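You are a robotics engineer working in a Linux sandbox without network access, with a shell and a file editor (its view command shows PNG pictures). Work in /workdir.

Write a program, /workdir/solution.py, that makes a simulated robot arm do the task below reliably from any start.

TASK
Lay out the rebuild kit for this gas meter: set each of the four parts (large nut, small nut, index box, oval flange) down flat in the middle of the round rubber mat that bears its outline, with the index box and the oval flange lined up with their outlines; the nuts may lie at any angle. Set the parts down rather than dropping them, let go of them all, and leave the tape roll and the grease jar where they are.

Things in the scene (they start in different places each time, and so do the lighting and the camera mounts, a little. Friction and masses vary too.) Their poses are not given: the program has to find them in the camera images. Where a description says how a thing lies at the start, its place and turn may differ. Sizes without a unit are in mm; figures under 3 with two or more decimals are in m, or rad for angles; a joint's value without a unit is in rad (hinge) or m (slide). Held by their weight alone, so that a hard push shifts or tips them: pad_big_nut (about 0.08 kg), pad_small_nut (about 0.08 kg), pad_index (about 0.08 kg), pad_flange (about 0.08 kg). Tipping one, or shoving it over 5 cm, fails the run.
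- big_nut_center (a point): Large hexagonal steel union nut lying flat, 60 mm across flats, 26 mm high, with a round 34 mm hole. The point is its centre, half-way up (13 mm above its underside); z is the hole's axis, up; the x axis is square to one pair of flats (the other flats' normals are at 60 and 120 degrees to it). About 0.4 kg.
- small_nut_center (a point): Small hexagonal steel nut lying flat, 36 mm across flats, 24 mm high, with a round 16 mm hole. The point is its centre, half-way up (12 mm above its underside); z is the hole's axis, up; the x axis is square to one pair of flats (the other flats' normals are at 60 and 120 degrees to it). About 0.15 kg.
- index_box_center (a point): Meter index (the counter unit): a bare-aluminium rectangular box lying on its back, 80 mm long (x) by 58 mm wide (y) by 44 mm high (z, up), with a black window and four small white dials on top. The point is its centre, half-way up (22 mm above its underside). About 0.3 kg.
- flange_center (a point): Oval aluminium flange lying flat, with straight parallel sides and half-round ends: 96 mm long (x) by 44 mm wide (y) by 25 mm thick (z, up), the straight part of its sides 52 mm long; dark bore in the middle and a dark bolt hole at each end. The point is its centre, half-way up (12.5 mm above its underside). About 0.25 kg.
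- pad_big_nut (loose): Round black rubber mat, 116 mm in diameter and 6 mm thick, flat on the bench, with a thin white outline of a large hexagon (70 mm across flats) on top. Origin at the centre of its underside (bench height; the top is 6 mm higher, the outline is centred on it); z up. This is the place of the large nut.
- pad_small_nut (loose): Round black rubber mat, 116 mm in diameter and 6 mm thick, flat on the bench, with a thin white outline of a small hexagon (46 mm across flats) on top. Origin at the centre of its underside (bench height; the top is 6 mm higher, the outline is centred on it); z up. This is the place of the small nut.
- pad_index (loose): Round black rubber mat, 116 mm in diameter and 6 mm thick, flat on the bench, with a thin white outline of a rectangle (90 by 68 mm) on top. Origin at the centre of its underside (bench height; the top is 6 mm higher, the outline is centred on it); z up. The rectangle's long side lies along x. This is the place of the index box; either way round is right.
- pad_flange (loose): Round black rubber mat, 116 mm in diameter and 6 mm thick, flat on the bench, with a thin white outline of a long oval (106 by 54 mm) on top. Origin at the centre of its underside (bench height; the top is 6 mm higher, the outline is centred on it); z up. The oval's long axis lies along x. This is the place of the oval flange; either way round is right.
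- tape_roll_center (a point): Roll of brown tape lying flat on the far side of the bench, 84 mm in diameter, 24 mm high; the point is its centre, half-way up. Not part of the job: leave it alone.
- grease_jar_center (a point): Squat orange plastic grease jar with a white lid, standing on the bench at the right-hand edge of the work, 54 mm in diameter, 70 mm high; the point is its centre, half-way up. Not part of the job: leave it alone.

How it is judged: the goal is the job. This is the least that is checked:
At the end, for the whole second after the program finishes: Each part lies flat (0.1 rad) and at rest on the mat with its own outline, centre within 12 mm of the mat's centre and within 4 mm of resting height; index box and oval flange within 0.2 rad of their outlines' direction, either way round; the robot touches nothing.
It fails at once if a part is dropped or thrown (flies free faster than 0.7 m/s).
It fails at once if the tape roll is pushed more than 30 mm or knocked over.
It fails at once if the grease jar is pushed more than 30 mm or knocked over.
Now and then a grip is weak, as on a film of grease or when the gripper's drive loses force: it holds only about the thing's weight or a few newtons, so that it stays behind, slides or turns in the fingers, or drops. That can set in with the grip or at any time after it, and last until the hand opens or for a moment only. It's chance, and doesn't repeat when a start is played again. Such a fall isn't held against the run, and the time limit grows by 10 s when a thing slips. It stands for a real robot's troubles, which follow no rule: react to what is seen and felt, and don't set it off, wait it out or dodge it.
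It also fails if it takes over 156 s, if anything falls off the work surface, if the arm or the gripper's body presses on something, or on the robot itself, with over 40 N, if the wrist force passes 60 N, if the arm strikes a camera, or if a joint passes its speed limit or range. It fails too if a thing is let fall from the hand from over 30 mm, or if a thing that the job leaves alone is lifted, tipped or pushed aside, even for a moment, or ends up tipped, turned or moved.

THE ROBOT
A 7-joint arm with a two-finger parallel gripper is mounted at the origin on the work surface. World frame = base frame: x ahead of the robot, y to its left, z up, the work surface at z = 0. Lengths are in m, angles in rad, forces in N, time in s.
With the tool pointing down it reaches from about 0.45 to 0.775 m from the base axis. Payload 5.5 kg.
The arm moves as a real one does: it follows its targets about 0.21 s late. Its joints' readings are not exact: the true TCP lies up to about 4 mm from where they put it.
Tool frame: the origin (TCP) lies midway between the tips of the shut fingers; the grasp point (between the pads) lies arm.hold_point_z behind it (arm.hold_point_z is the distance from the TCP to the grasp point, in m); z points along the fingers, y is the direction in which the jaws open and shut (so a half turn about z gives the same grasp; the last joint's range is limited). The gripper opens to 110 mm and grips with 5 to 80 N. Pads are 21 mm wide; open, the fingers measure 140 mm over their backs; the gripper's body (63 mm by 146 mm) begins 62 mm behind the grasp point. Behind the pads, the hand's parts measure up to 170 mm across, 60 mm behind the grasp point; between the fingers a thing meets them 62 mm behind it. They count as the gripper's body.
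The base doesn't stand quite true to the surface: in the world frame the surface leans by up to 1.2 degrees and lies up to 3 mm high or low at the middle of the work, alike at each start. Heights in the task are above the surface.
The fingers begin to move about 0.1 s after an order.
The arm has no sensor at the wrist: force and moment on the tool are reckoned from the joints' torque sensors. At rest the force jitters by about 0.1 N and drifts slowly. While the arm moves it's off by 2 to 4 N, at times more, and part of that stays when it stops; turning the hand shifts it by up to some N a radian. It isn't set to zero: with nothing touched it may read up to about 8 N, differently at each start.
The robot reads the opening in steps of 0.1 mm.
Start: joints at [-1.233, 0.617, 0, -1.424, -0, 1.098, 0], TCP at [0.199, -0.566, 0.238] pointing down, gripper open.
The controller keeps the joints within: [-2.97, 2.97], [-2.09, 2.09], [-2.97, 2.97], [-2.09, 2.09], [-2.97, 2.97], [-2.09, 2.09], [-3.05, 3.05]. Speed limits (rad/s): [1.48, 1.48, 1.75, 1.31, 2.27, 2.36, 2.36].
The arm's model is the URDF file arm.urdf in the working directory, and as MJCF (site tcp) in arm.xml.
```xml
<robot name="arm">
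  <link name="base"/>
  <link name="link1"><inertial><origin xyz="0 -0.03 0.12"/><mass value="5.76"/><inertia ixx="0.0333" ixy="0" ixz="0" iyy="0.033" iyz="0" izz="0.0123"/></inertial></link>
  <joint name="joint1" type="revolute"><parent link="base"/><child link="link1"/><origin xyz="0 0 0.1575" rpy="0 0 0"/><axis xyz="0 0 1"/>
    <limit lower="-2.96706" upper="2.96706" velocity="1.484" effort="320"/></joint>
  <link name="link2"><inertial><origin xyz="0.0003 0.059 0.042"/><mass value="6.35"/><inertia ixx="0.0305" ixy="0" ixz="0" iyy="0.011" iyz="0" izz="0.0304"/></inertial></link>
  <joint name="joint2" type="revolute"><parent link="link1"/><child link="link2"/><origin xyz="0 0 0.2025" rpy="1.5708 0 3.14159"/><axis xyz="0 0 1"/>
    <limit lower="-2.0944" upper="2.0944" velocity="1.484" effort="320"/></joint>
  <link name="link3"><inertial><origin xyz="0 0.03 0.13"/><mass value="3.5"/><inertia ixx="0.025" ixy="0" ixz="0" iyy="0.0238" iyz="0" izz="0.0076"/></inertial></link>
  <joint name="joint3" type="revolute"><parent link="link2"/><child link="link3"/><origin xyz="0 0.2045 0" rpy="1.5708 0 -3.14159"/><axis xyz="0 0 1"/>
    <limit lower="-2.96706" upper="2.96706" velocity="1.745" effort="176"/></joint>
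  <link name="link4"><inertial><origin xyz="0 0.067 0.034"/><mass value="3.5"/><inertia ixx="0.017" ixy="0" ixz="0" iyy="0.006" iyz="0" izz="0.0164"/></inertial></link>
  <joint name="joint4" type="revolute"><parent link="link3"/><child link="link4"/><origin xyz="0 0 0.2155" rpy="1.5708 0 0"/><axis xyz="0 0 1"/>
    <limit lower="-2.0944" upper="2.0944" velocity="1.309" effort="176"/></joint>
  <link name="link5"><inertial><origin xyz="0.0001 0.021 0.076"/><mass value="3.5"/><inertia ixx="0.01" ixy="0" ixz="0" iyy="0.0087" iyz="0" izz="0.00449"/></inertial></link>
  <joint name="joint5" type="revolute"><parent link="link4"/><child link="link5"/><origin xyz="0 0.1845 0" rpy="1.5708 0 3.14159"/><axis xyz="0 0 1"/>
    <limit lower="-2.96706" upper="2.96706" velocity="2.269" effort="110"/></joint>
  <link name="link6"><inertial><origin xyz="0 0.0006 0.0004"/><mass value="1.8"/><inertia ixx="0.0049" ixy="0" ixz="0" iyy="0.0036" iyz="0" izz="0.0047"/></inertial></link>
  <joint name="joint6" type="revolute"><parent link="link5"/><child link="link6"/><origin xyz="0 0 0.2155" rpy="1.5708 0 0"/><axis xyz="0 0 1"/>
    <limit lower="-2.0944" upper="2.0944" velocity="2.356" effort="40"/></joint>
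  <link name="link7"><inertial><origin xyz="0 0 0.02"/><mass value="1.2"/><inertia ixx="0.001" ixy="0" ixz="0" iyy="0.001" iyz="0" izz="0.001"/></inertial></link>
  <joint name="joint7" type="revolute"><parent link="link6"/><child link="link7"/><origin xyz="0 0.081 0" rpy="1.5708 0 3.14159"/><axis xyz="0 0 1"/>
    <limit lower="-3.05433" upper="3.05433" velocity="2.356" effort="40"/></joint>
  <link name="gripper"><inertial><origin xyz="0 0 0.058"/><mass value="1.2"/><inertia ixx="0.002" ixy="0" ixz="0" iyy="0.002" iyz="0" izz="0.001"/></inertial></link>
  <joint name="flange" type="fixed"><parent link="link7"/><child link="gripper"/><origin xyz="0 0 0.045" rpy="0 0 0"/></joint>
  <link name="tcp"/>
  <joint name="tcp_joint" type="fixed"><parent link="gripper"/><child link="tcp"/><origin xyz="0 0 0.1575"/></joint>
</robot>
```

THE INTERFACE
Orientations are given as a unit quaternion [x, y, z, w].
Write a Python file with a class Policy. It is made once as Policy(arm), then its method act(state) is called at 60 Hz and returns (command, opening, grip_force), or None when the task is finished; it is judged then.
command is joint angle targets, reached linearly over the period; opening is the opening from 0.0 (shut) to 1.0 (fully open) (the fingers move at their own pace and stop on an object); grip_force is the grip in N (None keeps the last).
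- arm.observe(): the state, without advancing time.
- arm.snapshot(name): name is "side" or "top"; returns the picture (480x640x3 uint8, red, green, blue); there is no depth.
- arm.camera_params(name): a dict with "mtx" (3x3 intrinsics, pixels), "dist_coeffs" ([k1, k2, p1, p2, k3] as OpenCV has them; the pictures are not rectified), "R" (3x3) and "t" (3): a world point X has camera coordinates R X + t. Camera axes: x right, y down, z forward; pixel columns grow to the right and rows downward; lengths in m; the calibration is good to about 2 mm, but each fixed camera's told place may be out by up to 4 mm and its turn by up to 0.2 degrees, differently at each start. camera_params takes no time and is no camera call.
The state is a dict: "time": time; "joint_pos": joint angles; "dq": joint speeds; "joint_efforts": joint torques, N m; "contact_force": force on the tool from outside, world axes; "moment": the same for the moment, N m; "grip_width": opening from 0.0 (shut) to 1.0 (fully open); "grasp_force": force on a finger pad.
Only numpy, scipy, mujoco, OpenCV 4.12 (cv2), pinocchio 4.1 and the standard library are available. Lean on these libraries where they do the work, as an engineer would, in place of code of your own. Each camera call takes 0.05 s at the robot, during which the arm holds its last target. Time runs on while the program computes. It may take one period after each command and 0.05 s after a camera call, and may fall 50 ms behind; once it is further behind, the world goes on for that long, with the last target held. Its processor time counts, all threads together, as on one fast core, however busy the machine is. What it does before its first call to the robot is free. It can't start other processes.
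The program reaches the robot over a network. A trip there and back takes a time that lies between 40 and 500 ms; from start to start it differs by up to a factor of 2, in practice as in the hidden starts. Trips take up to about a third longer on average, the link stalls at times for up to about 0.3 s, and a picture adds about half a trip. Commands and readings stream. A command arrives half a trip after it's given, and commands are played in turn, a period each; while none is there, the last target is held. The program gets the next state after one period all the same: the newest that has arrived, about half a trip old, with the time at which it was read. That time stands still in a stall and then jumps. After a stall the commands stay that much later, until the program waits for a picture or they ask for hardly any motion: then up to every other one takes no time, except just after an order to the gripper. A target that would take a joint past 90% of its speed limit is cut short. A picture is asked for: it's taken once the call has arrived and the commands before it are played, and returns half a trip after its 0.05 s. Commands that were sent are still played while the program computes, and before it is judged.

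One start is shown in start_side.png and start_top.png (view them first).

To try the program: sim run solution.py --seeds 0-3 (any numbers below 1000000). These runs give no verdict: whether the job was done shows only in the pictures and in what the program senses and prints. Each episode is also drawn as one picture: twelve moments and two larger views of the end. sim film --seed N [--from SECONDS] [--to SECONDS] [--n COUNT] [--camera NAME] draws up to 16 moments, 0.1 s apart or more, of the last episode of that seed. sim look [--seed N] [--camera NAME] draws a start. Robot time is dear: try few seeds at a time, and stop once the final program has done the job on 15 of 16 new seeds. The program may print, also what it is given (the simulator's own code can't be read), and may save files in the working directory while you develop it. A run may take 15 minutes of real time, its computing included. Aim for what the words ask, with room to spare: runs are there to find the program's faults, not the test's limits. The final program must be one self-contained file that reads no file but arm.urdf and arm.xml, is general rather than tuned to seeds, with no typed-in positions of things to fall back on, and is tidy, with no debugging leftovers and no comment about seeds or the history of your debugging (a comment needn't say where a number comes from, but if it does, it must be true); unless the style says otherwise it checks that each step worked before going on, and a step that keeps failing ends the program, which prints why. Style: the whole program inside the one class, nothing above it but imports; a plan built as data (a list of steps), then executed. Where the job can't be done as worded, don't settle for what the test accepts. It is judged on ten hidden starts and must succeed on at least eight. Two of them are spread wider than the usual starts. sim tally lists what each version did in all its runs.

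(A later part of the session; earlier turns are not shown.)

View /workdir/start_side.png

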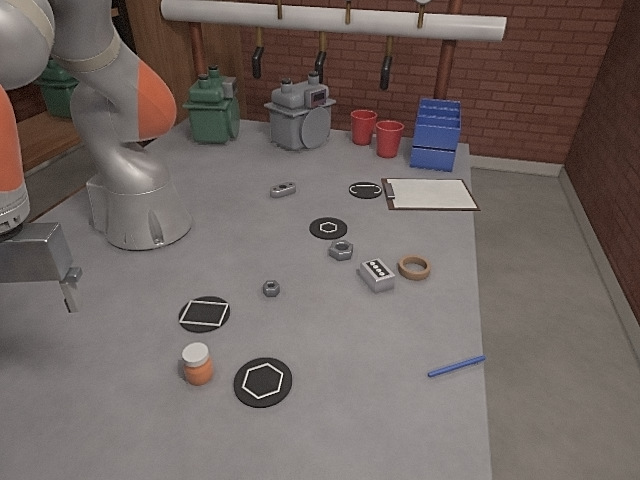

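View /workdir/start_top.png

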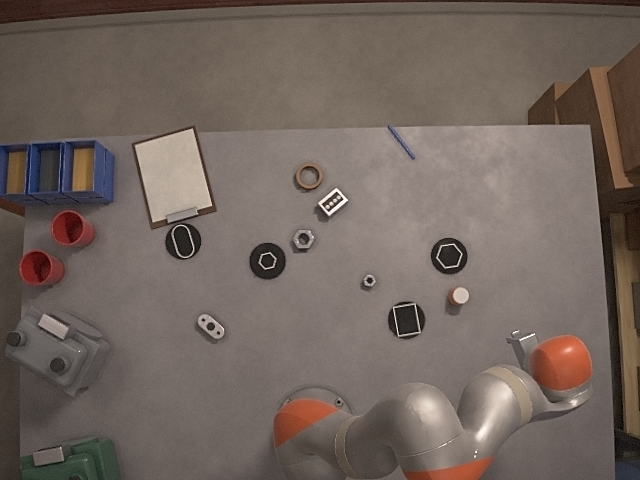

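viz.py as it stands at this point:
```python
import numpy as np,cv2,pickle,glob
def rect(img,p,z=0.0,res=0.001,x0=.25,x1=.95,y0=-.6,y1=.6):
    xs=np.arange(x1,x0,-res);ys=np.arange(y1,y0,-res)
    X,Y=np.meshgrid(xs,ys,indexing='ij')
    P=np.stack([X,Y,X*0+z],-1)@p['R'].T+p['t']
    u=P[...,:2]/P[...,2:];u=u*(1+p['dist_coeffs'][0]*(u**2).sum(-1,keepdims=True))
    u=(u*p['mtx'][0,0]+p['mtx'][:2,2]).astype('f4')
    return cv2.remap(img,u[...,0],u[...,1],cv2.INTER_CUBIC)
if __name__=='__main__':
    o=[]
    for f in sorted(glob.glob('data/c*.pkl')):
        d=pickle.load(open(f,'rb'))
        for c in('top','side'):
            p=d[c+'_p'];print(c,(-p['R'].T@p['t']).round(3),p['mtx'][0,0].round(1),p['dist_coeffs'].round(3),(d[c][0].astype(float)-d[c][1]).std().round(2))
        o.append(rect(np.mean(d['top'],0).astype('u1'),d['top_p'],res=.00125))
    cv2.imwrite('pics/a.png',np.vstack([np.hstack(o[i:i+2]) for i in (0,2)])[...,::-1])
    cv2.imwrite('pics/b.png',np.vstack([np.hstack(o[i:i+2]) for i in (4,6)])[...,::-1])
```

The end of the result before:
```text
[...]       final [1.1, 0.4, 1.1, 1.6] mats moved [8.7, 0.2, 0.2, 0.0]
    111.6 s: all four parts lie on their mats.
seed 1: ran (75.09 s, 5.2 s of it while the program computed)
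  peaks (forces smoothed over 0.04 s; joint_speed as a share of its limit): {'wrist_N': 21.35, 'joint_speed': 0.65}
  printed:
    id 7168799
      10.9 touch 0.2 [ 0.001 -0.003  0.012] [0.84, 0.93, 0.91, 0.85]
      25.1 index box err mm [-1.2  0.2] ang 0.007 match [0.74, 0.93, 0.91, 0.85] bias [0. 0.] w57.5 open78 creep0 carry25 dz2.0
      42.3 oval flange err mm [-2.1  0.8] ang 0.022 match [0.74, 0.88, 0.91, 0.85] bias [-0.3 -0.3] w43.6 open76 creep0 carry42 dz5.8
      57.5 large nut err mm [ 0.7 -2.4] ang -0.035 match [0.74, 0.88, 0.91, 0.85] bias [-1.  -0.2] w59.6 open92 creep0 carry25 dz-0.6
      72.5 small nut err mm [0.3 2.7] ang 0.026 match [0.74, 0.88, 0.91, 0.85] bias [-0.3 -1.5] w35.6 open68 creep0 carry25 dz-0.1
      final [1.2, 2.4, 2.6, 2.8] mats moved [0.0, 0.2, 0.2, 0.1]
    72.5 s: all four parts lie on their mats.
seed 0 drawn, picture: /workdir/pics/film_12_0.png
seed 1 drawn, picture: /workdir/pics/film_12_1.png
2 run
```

```bash
cd /workdir; cat > lg.py <<'E'
import pickle,sys,numpy as np
r=pickle.load(open('data/r%s.pkl'%sys.argv[1],'rb'));a,b=map(float,sys.argv[2:4]);k=int(sys.argv[4]) if len(sys.argv)>4 else 8
for l in r['log'][::k]:
    if a<=l[0]<=b: print('%.2f %-9s z %.1f %.1f F %.1f %.1f %.1f w %.1f g %.1f'%(l[0],l[1],l[2]*1e3,l[3]*1e3,*l[4:7],l[7]*1e3,l[8]))
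E
python3 lg.py 7171077 13 22; echo; python3 lg.py 7171077 30 36;echo;  python3 lg.py 7168799 29 40 10
cat > ph.py <<'E'
import sys;from viz import *
o=[]
for i in sys.argv[1:]:
    r=pickle.load(open('data/r%s.pkl'%i,'rb'))
    o+=[rect(im,r['cams']['top'],.01,.0016,.27,.85,-.56,.56) for c,im in r['ph'] if c=='top']
while len(o)%3:o.append(o[0]*0)
cv2.imwrite('pics/a.png',np.vstack([np.hstack(o[i:i+3]) for i in range(0,len(o),3)])[...,::-1])
E
python3 ph.py 7171077
```

View /workdir/pics/a.png

```text
13.12 grasp     z 22.8 44.8 F -4.3 2.6 -4.6 w 90.0 g 0.0
13.26 grasp     z 22.0 32.4 F -5.1 1.3 -7.1 w 90.0 g 0.0
13.39 grasp     z 22.0 25.7 F -5.8 1.9 -5.1 w 90.0 g 0.0
13.53 grasp     z 22.0 23.1 F -6.8 3.7 -4.6 w 90.0 g 0.0
13.66 grasp     z 22.0 22.4 F -6.1 2.4 -5.1 w 90.0 g 0.0
13.78 grasp     z 22.0 22.1 F -5.5 2.7 -5.1 w 67.2 g 0.0
13.93 grasp     z 22.0 22.1 F -6.2 2.7 -3.3 w 57.5 g 40.0
14.06 grasp     z 22.0 22.1 F -6.5 2.9 -3.0 w 57.5 g 40.0
14.19 grasp     z 22.0 22.0 F -6.5 2.8 -2.8 w 57.5 g 40.0
14.32 grasp     z 22.0 22.0 F -6.5 2.9 -2.9 w 57.5 g 40.0
14.45 grasp     z 22.0 22.1 F -6.6 2.8 -2.8 w 57.5 g 40.0
14.58 lift      z 22.1 22.1 F -6.5 2.9 -3.0 w 57.5 g 40.0
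14.72 lift      z 23.9 22.1 F -6.4 2.8 -3.2 w 57.5 g 40.0
14.85 lift      z 30.9 22.2 F -5.6 2.5 -8.3 w 57.5 g 39.9
14.98 lift      z 40.3 24.6 F -5.4 2.9 -9.7 w 57.5 g 39.9
15.12 lift      z 45.9 31.2 F -6.3 2.7 -8.4 w 57.5 g 39.9
15.26 lift      z 47.0 38.7 F -4.5 1.7 -8.2 w 57.5 g 39.9
15.39 lift      z 47.0 43.8 F -4.4 1.5 -9.2 w 57.5 g 39.9
15.53 carry     z 47.0 45.9 F -5.0 1.3 -9.8 w 57.5 g 39.9
15.64 carry     z 47.0 46.5 F -3.7 1.4 -10.0 w 57.5 g 39.9
15.78 carry     z 47.0 46.7 F -3.3 1.1 -10.2 w 57.5 g 39.9
15.92 carry     z 47.0 46.8 F -2.9 2.3 -9.2 w 57.5 g 39.9
16.06 carry     z 47.0 46.8 F -2.7 1.8 -8.9 w 57.5 g 39.9
16.19 carry     z 47.0 46.8 F -0.6 1.2 -8.7 w 57.5 g 39.9
16.32 carry     z 47.0 46.9 F -3.7 2.7 -7.6 w 57.5 g 39.9
16.40 carry     z 47.0 46.9 F -1.7 2.2 -9.4 w 57.5 g 39.9
16.59 carry     z 47.0 46.9 F -0.8 4.2 -8.4 w 57.5 g 39.9
16.73 carry     z 47.0 46.9 F 1.1 2.4 -9.1 w 57.5 g 39.9
16.85 carry     z 47.0 46.9 F 1.1 3.3 -6.9 w 57.5 g 39.9
16.99 carry     z 47.0 46.9 F 4.2 1.6 -8.0 w 57.5 g 39.9
17.12 carry     z 47.0 46.9 F 2.7 2.5 -7.6 w 57.5 g 39.9
17.26 carry     z 47.0 46.9 F 4.8 2.3 -9.8 w 57.5 g 39.9
17.38 carry     z 47.0 46.9 F 6.0 1.1 -8.9 w 57.5 g 39.9
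17.52 carry     z 47.0 46.9 F 4.4 -1.3 -10.3 w 57.5 g 39.9
17.66 carry     z 47.0 46.9 F 3.4 -0.8 -11.4 w 57.5 g 39.9
17.79 set_down  z 47.0 46.9 F 3.5 0.6 -10.9 w 57.8 g 10.0
17.93 set_down  z 46.9 46.9 F 3.6 0.7 -11.0 w 57.8 g 10.0
18.05 set_down  z 45.8 46.9 F 3.9 0.7 -10.5 w 57.8 g 10.0
18.19 set_down  z 44.7 46.6 F 3.8 0.8 -10.7 w 57.8 g 10.0
18.32 set_down  z 43.7 45.8 F 4.3 -0.0 -10.5 w 57.8 g 10.0
18.38 set_down  z 42.9 45.4 F 4.2 0.1 -10.0 w 57.8 g 10.0
18.59 set_down  z 42.0 43.9 F 5.1 0.3 -8.5 w 57.8 g 10.0
18.73 set_down  z 40.9 43.2 F 4.3 0.7 -9.0 w 57.8 g 10.0
18.85 set_down  z 39.9 42.4 F 4.8 0.7 -8.9 w 57.8 g 10.0
18.99 set_down  z 38.9 41.4 F 5.7 0.1 -9.0 w 57.8 g 10.0
19.12 set_down  z 37.9 40.4 F 6.2 0.6 -8.5 w 57.8 g 10.0
19.26 set_down  z 36.9 39.4 F 6.1 1.5 -8.6 w 57.8 g 10.0
19.39 set_down  z 36.0 38.4 F 5.2 1.1 -9.3 w 57.8 g 10.0
19.52 set_down  z 35.0 37.5 F 6.0 1.7 -8.6 w 57.8 g 10.0
19.66 set_down  z 34.0 36.4 F 6.2 3.0 -7.7 w 57.8 g 10.0
19.79 set_down  z 33.1 35.5 F 6.0 2.4 -7.3 w 57.8 g 10.0
19.93 set_down  z 32.0 34.4 F 6.2 2.3 -7.1 w 57.8 g 10.0
20.06 set_down  z 31.0 33.4 F 6.1 3.2 -7.0 w 57.8 g 10.0
20.19 set_down  z 30.0 32.4 F 6.1 3.2 -7.0 w 57.8 g 10.0
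20.32 set_down  z 28.9 31.4 F 6.0 2.6 -7.3 w 57.8 g 10.0
20.44 set_down  z 28.0 30.5 F 6.6 1.9 -7.6 w 57.8 g 10.0
20.58 set_down  z 26.9 29.4 F 7.2 2.2 -7.7 w 57.8 g 10.0
20.73 set_down  z 25.9 28.3 F 7.5 2.5 -7.9 w 57.8 g 10.0
20.86 set_down  z 27.9 27.4 F 4.9 -1.4 2.9 w 57.8 g 10.0
20.99 set_down  z 27.9 26.8 F 1.2 0.8 11.5 w 57.8 g 10.0
21.12 release   z 27.9 27.0 F 6.1 2.2 -7.6 w 57.8 g 10.0
21.26 release   z 27.9 27.6 F 6.1 2.3 -7.0 w 57.5 g 40.0
21.38 release   z 27.9 27.8 F 5.9 2.6 -4.2 w 73.2 g 0.0
21.52 look      z 28.5 27.9 F 6.0 2.8 -4.5 w 77.8 g 0.0
21.65 look      z 37.8 27.9 F 6.0 3.0 -4.9 w 78.0 g 0.0
21.79 look      z 63.1 30.2 F 6.5 4.2 -6.3 w 78.0 g 0.0
21.92 look      z 92.3 40.1 F 5.0 2.0 -6.9 w 78.0 g 0.0

30.04 grasp     z 28.0 28.1 F -5.9 -11.5 -2.8 w 57.5 g 40.0
30.15 grasp     z 28.0 28.1 F -5.9 -11.6 -2.8 w 57.5 g 40.0
30.15 grasp     z 28.0 28.1 F -5.9 -11.6 -2.8 w 57.5 g 40.0
30.44 lift      z 28.0 28.1 F -5.9 -11.5 -2.6 w 57.5 g 40.0
30.58 lift      z 28.8 28.1 F -5.9 -11.5 -2.7 w 57.5 g 40.0
30.72 lift      z 33.7 28.1 F -4.7 -11.3 -8.7 w 57.5 g 40.0
30.85 lift      z 42.9 29.5 F -4.2 -11.5 -8.3 w 57.5 g 40.0
30.98 lift      z 50.5 34.5 F -4.8 -12.1 -9.2 w 57.5 g 40.0
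31.10 lift      z 52.9 41.1 F -5.2 -11.5 -8.2 w 57.5 g 40.0
31.24 lift      z 53.0 48.1 F -3.4 -11.6 -9.7 w 57.5 g 40.0
31.38 carry     z 53.0 51.4 F -3.5 -11.6 -9.6 w 57.5 g 40.0
31.52 carry     z 53.0 52.5 F -3.8 -11.6 -9.4 w 57.5 g 40.0
31.65 carry     z 53.0 52.8 F -4.6 -12.3 -8.8 w 57.5 g 40.0
31.77 carry     z 53.0 52.9 F -5.0 -12.5 -8.7 w 57.5 g 40.0
31.82 carry     z 53.0 52.9 F -4.9 -12.7 -7.7 w 57.5 g 40.0
32.04 carry     z 52.5 52.9 F -4.0 -11.1 -7.7 w 57.5 g 40.0
32.17 carry     z 49.8 52.9 F -4.8 -12.4 -7.6 w 57.5 g 40.0
32.32 carry     z 47.3 52.8 F -4.9 -11.7 -7.6 w 57.5 g 40.0
32.45 carry     z 47.0 51.7 F -4.8 -11.5 -8.5 w 57.5 g 40.0
32.58 carry     z 47.0 49.7 F -4.8 -12.7 -8.4 w 57.5 g 40.0
32.71 set_down  z 47.0 47.9 F -5.0 -12.7 -7.1 w 57.7 g 10.0
32.85 set_down  z 47.0 47.2 F -6.0 -12.6 -6.4 w 57.7 g 10.0
32.98 set_down  z 45.9 47.0 F -6.2 -12.7 -5.9 w 57.7 g 10.0
33.12 set_down  z 44.9 46.7 F -5.9 -12.0 -5.6 w 57.7 g 10.0
33.25 set_down  z 43.8 45.8 F -5.3 -12.2 -6.3 w 57.7 g 10.0
33.38 set_down  z 42.7 44.9 F -4.5 -11.3 -6.1 w 57.7 g 10.0
33.52 set_down  z 41.7 43.8 F -5.1 -11.2 -6.9 w 57.7 g 10.0
33.65 set_down  z 40.6 42.8 F -4.8 -11.2 -7.7 w 57.7 g 10.0
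33.77 set_down  z 39.5 41.8 F -4.9 -11.0 -7.5 w 57.7 g 10.0
33.92 set_down  z 38.5 40.6 F -5.3 -12.0 -6.2 w 57.7 g 10.0
34.05 set_down  z 37.4 39.6 F -4.9 -12.0 -7.2 w 57.7 g 10.0
34.18 set_down  z 36.3 38.5 F -4.9 -11.5 -6.9 w 57.7 g 10.0
34.31 set_down  z 35.3 37.5 F -4.6 -11.8 -7.1 w 57.7 g 10.0
34.39 set_down  z 34.3 36.8 F -3.9 -12.3 -7.6 w 57.7 g 10.0
34.58 set_down  z 34.1 35.5 F -4.3 -12.4 -6.3 w 57.7 g 10.0
34.71 set_down  z 33.0 35.0 F -4.4 -11.6 -5.7 w 57.7 g 10.0
34.84 set_down  z 31.9 34.4 F -4.3 -12.2 -5.9 w 57.7 g 10.0
34.98 set_down  z 31.1 33.6 F -3.8 -11.8 -6.7 w 57.7 g 10.0
35.12 set_down  z 30.1 32.6 F -3.6 -11.7 -7.4 w 57.7 g 10.0
35.24 set_down  z 29.2 31.7 F -4.1 -11.8 -7.4 w 57.7 g 10.0
35.38 set_down  z 28.1 30.6 F -4.1 -12.2 -7.5 w 57.7 g 10.0
35.52 set_down  z 27.1 29.6 F -4.3 -12.8 -8.0 w 57.7 g 10.0
35.65 set_down  z 26.2 28.6 F -4.3 -12.8 -8.3 w 57.7 g 10.0
35.78 set_down  z 28.3 28.0 F -11.3 -13.2 13.5 w 57.7 g 10.0
35.92 set_down  z 28.3 27.1 F -12.1 -13.0 13.8 w 57.7 g 10.0

29.06 grasp     z 45.6 80.3 F 4.3 1.7 -0.8 w 76.0 g 0.0
29.23 grasp     z 25.9 61.4 F 2.8 1.3 -0.8 w 76.0 g 0.0
29.39 grasp     z 10.8 42.3 F 2.1 0.9 -1.1 w 76.0 g 0.0
29.56 grasp     z 7.0 24.0 F 4.3 2.2 -0.0 w 76.0 g 0.0
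29.73 grasp     z 7.0 12.3 F 2.3 -0.2 -1.5 w 76.0 g 0.0
29.89 grasp     z 7.0 8.3 F 2.8 0.2 -1.9 w 76.0 g 0.0
30.06 grasp     z 7.0 7.3 F 2.0 0.1 -0.9 w 76.0 g 0.0
30.23 grasp     z 7.0 7.1 F 1.9 -1.4 3.0 w 43.6 g 40.0
30.39 grasp     z 7.0 7.1 F 1.6 0.5 2.2 w 43.6 g 40.0
30.55 grasp     z 7.0 7.1 F 1.6 0.5 2.6 w 43.6 g 40.0
30.73 grasp     z 7.0 7.1 F 1.6 0.5 2.6 w 43.6 g 40.0
30.89 grasp     z 7.0 7.1 F 1.6 0.6 2.7 w 43.6 g 40.0
31.06 lift      z 7.5 7.1 F 1.6 0.5 2.6 w 43.6 g 40.0
31.23 lift      z 13.7 7.1 F 2.3 1.1 -3.4 w 43.6 g 40.0
31.39 lift      z 26.0 9.2 F 2.7 0.2 -4.1 w 43.6 g 40.0
31.56 lift      z 39.0 16.9 F 1.9 0.6 -3.9 w 43.6 g 40.0
31.72 lift      z 47.5 27.8 F 1.4 1.8 -4.5 w 43.6 g 40.0
31.89 lift      z 49.0 39.8 F 1.9 2.3 -4.2 w 43.6 g 40.0
32.06 lift      z 49.0 46.3 F 3.2 2.2 -3.0 w 43.6 g 40.0
32.23 carry     z 49.0 48.3 F 2.1 1.1 -4.2 w 43.6 g 40.0
32.38 carry     z 49.0 48.8 F 2.0 1.8 -4.0 w 43.6 g 40.0
32.54 carry     z 49.0 48.9 F -0.2 2.2 -3.3 w 43.6 g 40.0
32.72 carry     z 49.0 48.9 F 0.9 2.7 -0.7 w 43.6 g 40.0
32.89 carry     z 49.0 49.0 F 2.2 0.8 -3.2 w 43.6 g 40.0
33.06 carry     z 49.0 49.0 F 1.1 1.3 -2.6 w 43.6 g 40.0
33.22 carry     z 49.0 49.0 F 2.9 0.4 -3.1 w 43.6 g 40.0
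33.39 carry     z 49.0 48.9 F 3.6 -1.9 -3.5 w 43.6 g 40.0
33.56 carry     z 49.0 48.9 F 2.6 -1.0 -2.9 w 43.6 g 40.0
33.72 carry     z 49.0 49.0 F 2.9 0.9 -2.7 w 43.6 g 40.0
33.89 carry     z 49.0 49.0 F 2.3 -0.8 -3.4 w 43.6 g 40.0
34.06 carry     z 49.0 49.0 F 3.6 -0.2 -3.1 w 43.6 g 40.0
34.22 carry     z 49.0 49.0 F 2.2 -0.8 -2.5 w 43.6 g 40.0
34.39 carry     z 49.0 49.0 F 0.4 -0.6 -2.3 w 43.6 g 40.0
34.54 carry     z 49.0 49.0 F 1.4 0.8 -2.3 w 43.6 g 40.0
34.72 carry     z 49.0 49.0 F 1.3 -2.1 -5.2 w 43.6 g 40.0
34.89 carry     z 49.0 48.9 F 1.5 -2.2 -4.4 w 43.6 g 40.0
35.05 carry     z 49.0 48.9 F 1.6 -1.7 -2.9 w 43.6 g 40.0
35.23 carry     z 49.0 48.9 F 0.8 -2.0 -2.9 w 43.6 g 40.0
35.39 carry     z 49.0 48.9 F 0.3 -2.3 -4.9 w 43.6 g 40.0
35.56 carry     z 49.0 48.9 F 1.1 -3.1 -4.0 w 43.6 g 40.0
35.72 carry     z 49.0 48.9 F -0.3 -3.6 -1.8 w 43.6 g 40.0
35.89 carry     z 46.7 48.9 F 0.2 -3.5 -3.1 w 43.6 g 40.0
36.06 carry     z 37.5 48.2 F 0.7 -3.0 -1.4 w 43.6 g 40.0
36.23 carry     z 32.2 43.3 F 0.0 -2.4 -1.9 w 43.6 g 40.0
36.38 carry     z 32.0 36.6 F 0.7 -3.0 -2.5 w 43.6 g 40.0
36.54 set_down  z 32.0 33.2 F 0.9 -3.5 -4.2 w 43.6 g 40.0
36.72 set_down  z 31.9 32.2 F 1.2 -4.2 -3.4 w 43.7 g 10.0
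36.88 set_down  z 30.5 32.0 F 0.8 -4.6 -3.3 w 43.7 g 10.0
37.06 set_down  z 29.2 31.3 F 1.5 -4.7 -2.4 w 43.7 g 10.0
37.22 set_down  z 27.9 30.1 F 1.5 -4.5 -3.3 w 43.7 g 10.0
37.39 set_down  z 26.5 28.8 F 1.7 -3.7 -4.0 w 43.7 g 10.0
37.55 set_down  z 25.2 27.5 F 1.8 -3.9 -3.7 w 43.7 g 10.0
37.73 set_down  z 23.9 26.1 F 1.8 -3.4 -3.5 w 43.7 g 10.0
37.88 set_down  z 22.6 24.9 F 1.4 -2.6 -3.5 w 43.7 g 10.0
38.06 set_down  z 21.3 23.6 F 1.5 -2.3 -3.6 w 43.7 g 10.0
38.22 set_down  z 19.9 22.4 F 2.1 -2.7 -3.5 w 43.7 g 10.0
38.39 set_down  z 18.6 21.0 F 3.2 -4.4 -3.6 w 43.7 g 10.0
38.56 set_down  z 17.3 19.7 F 2.7 -3.5 -3.7 w 43.7 g 10.0
38.72 set_down  z 18.8 18.4 F 0.5 -0.4 3.3 w 43.7 g 10.0
38.89 set_down  z 18.8 17.8 F -2.7 0.5 10.8 w 43.7 g 10.0
38.92 release   z 18.8 17.8 F -1.5 -0.5 4.9 w 43.7 g 10.0
39.21 release   z 18.8 18.6 F 2.5 -2.7 -2.5 w 43.7 g 10.0
39.39 release   z 18.8 18.7 F 2.5 -2.7 -0.5 w 46.5 g 0.0
39.56 look      z 18.9 18.8 F 2.1 -2.8 -0.6 w 63.4 g 0.0
39.73 look      z 28.8 18.8 F 2.2 -2.7 -0.7 w 64.0 g 0.0
39.85 look      z 62.4 18.8 F 2.1 -2.8 -0.8 w 64.0 g 0.0
```

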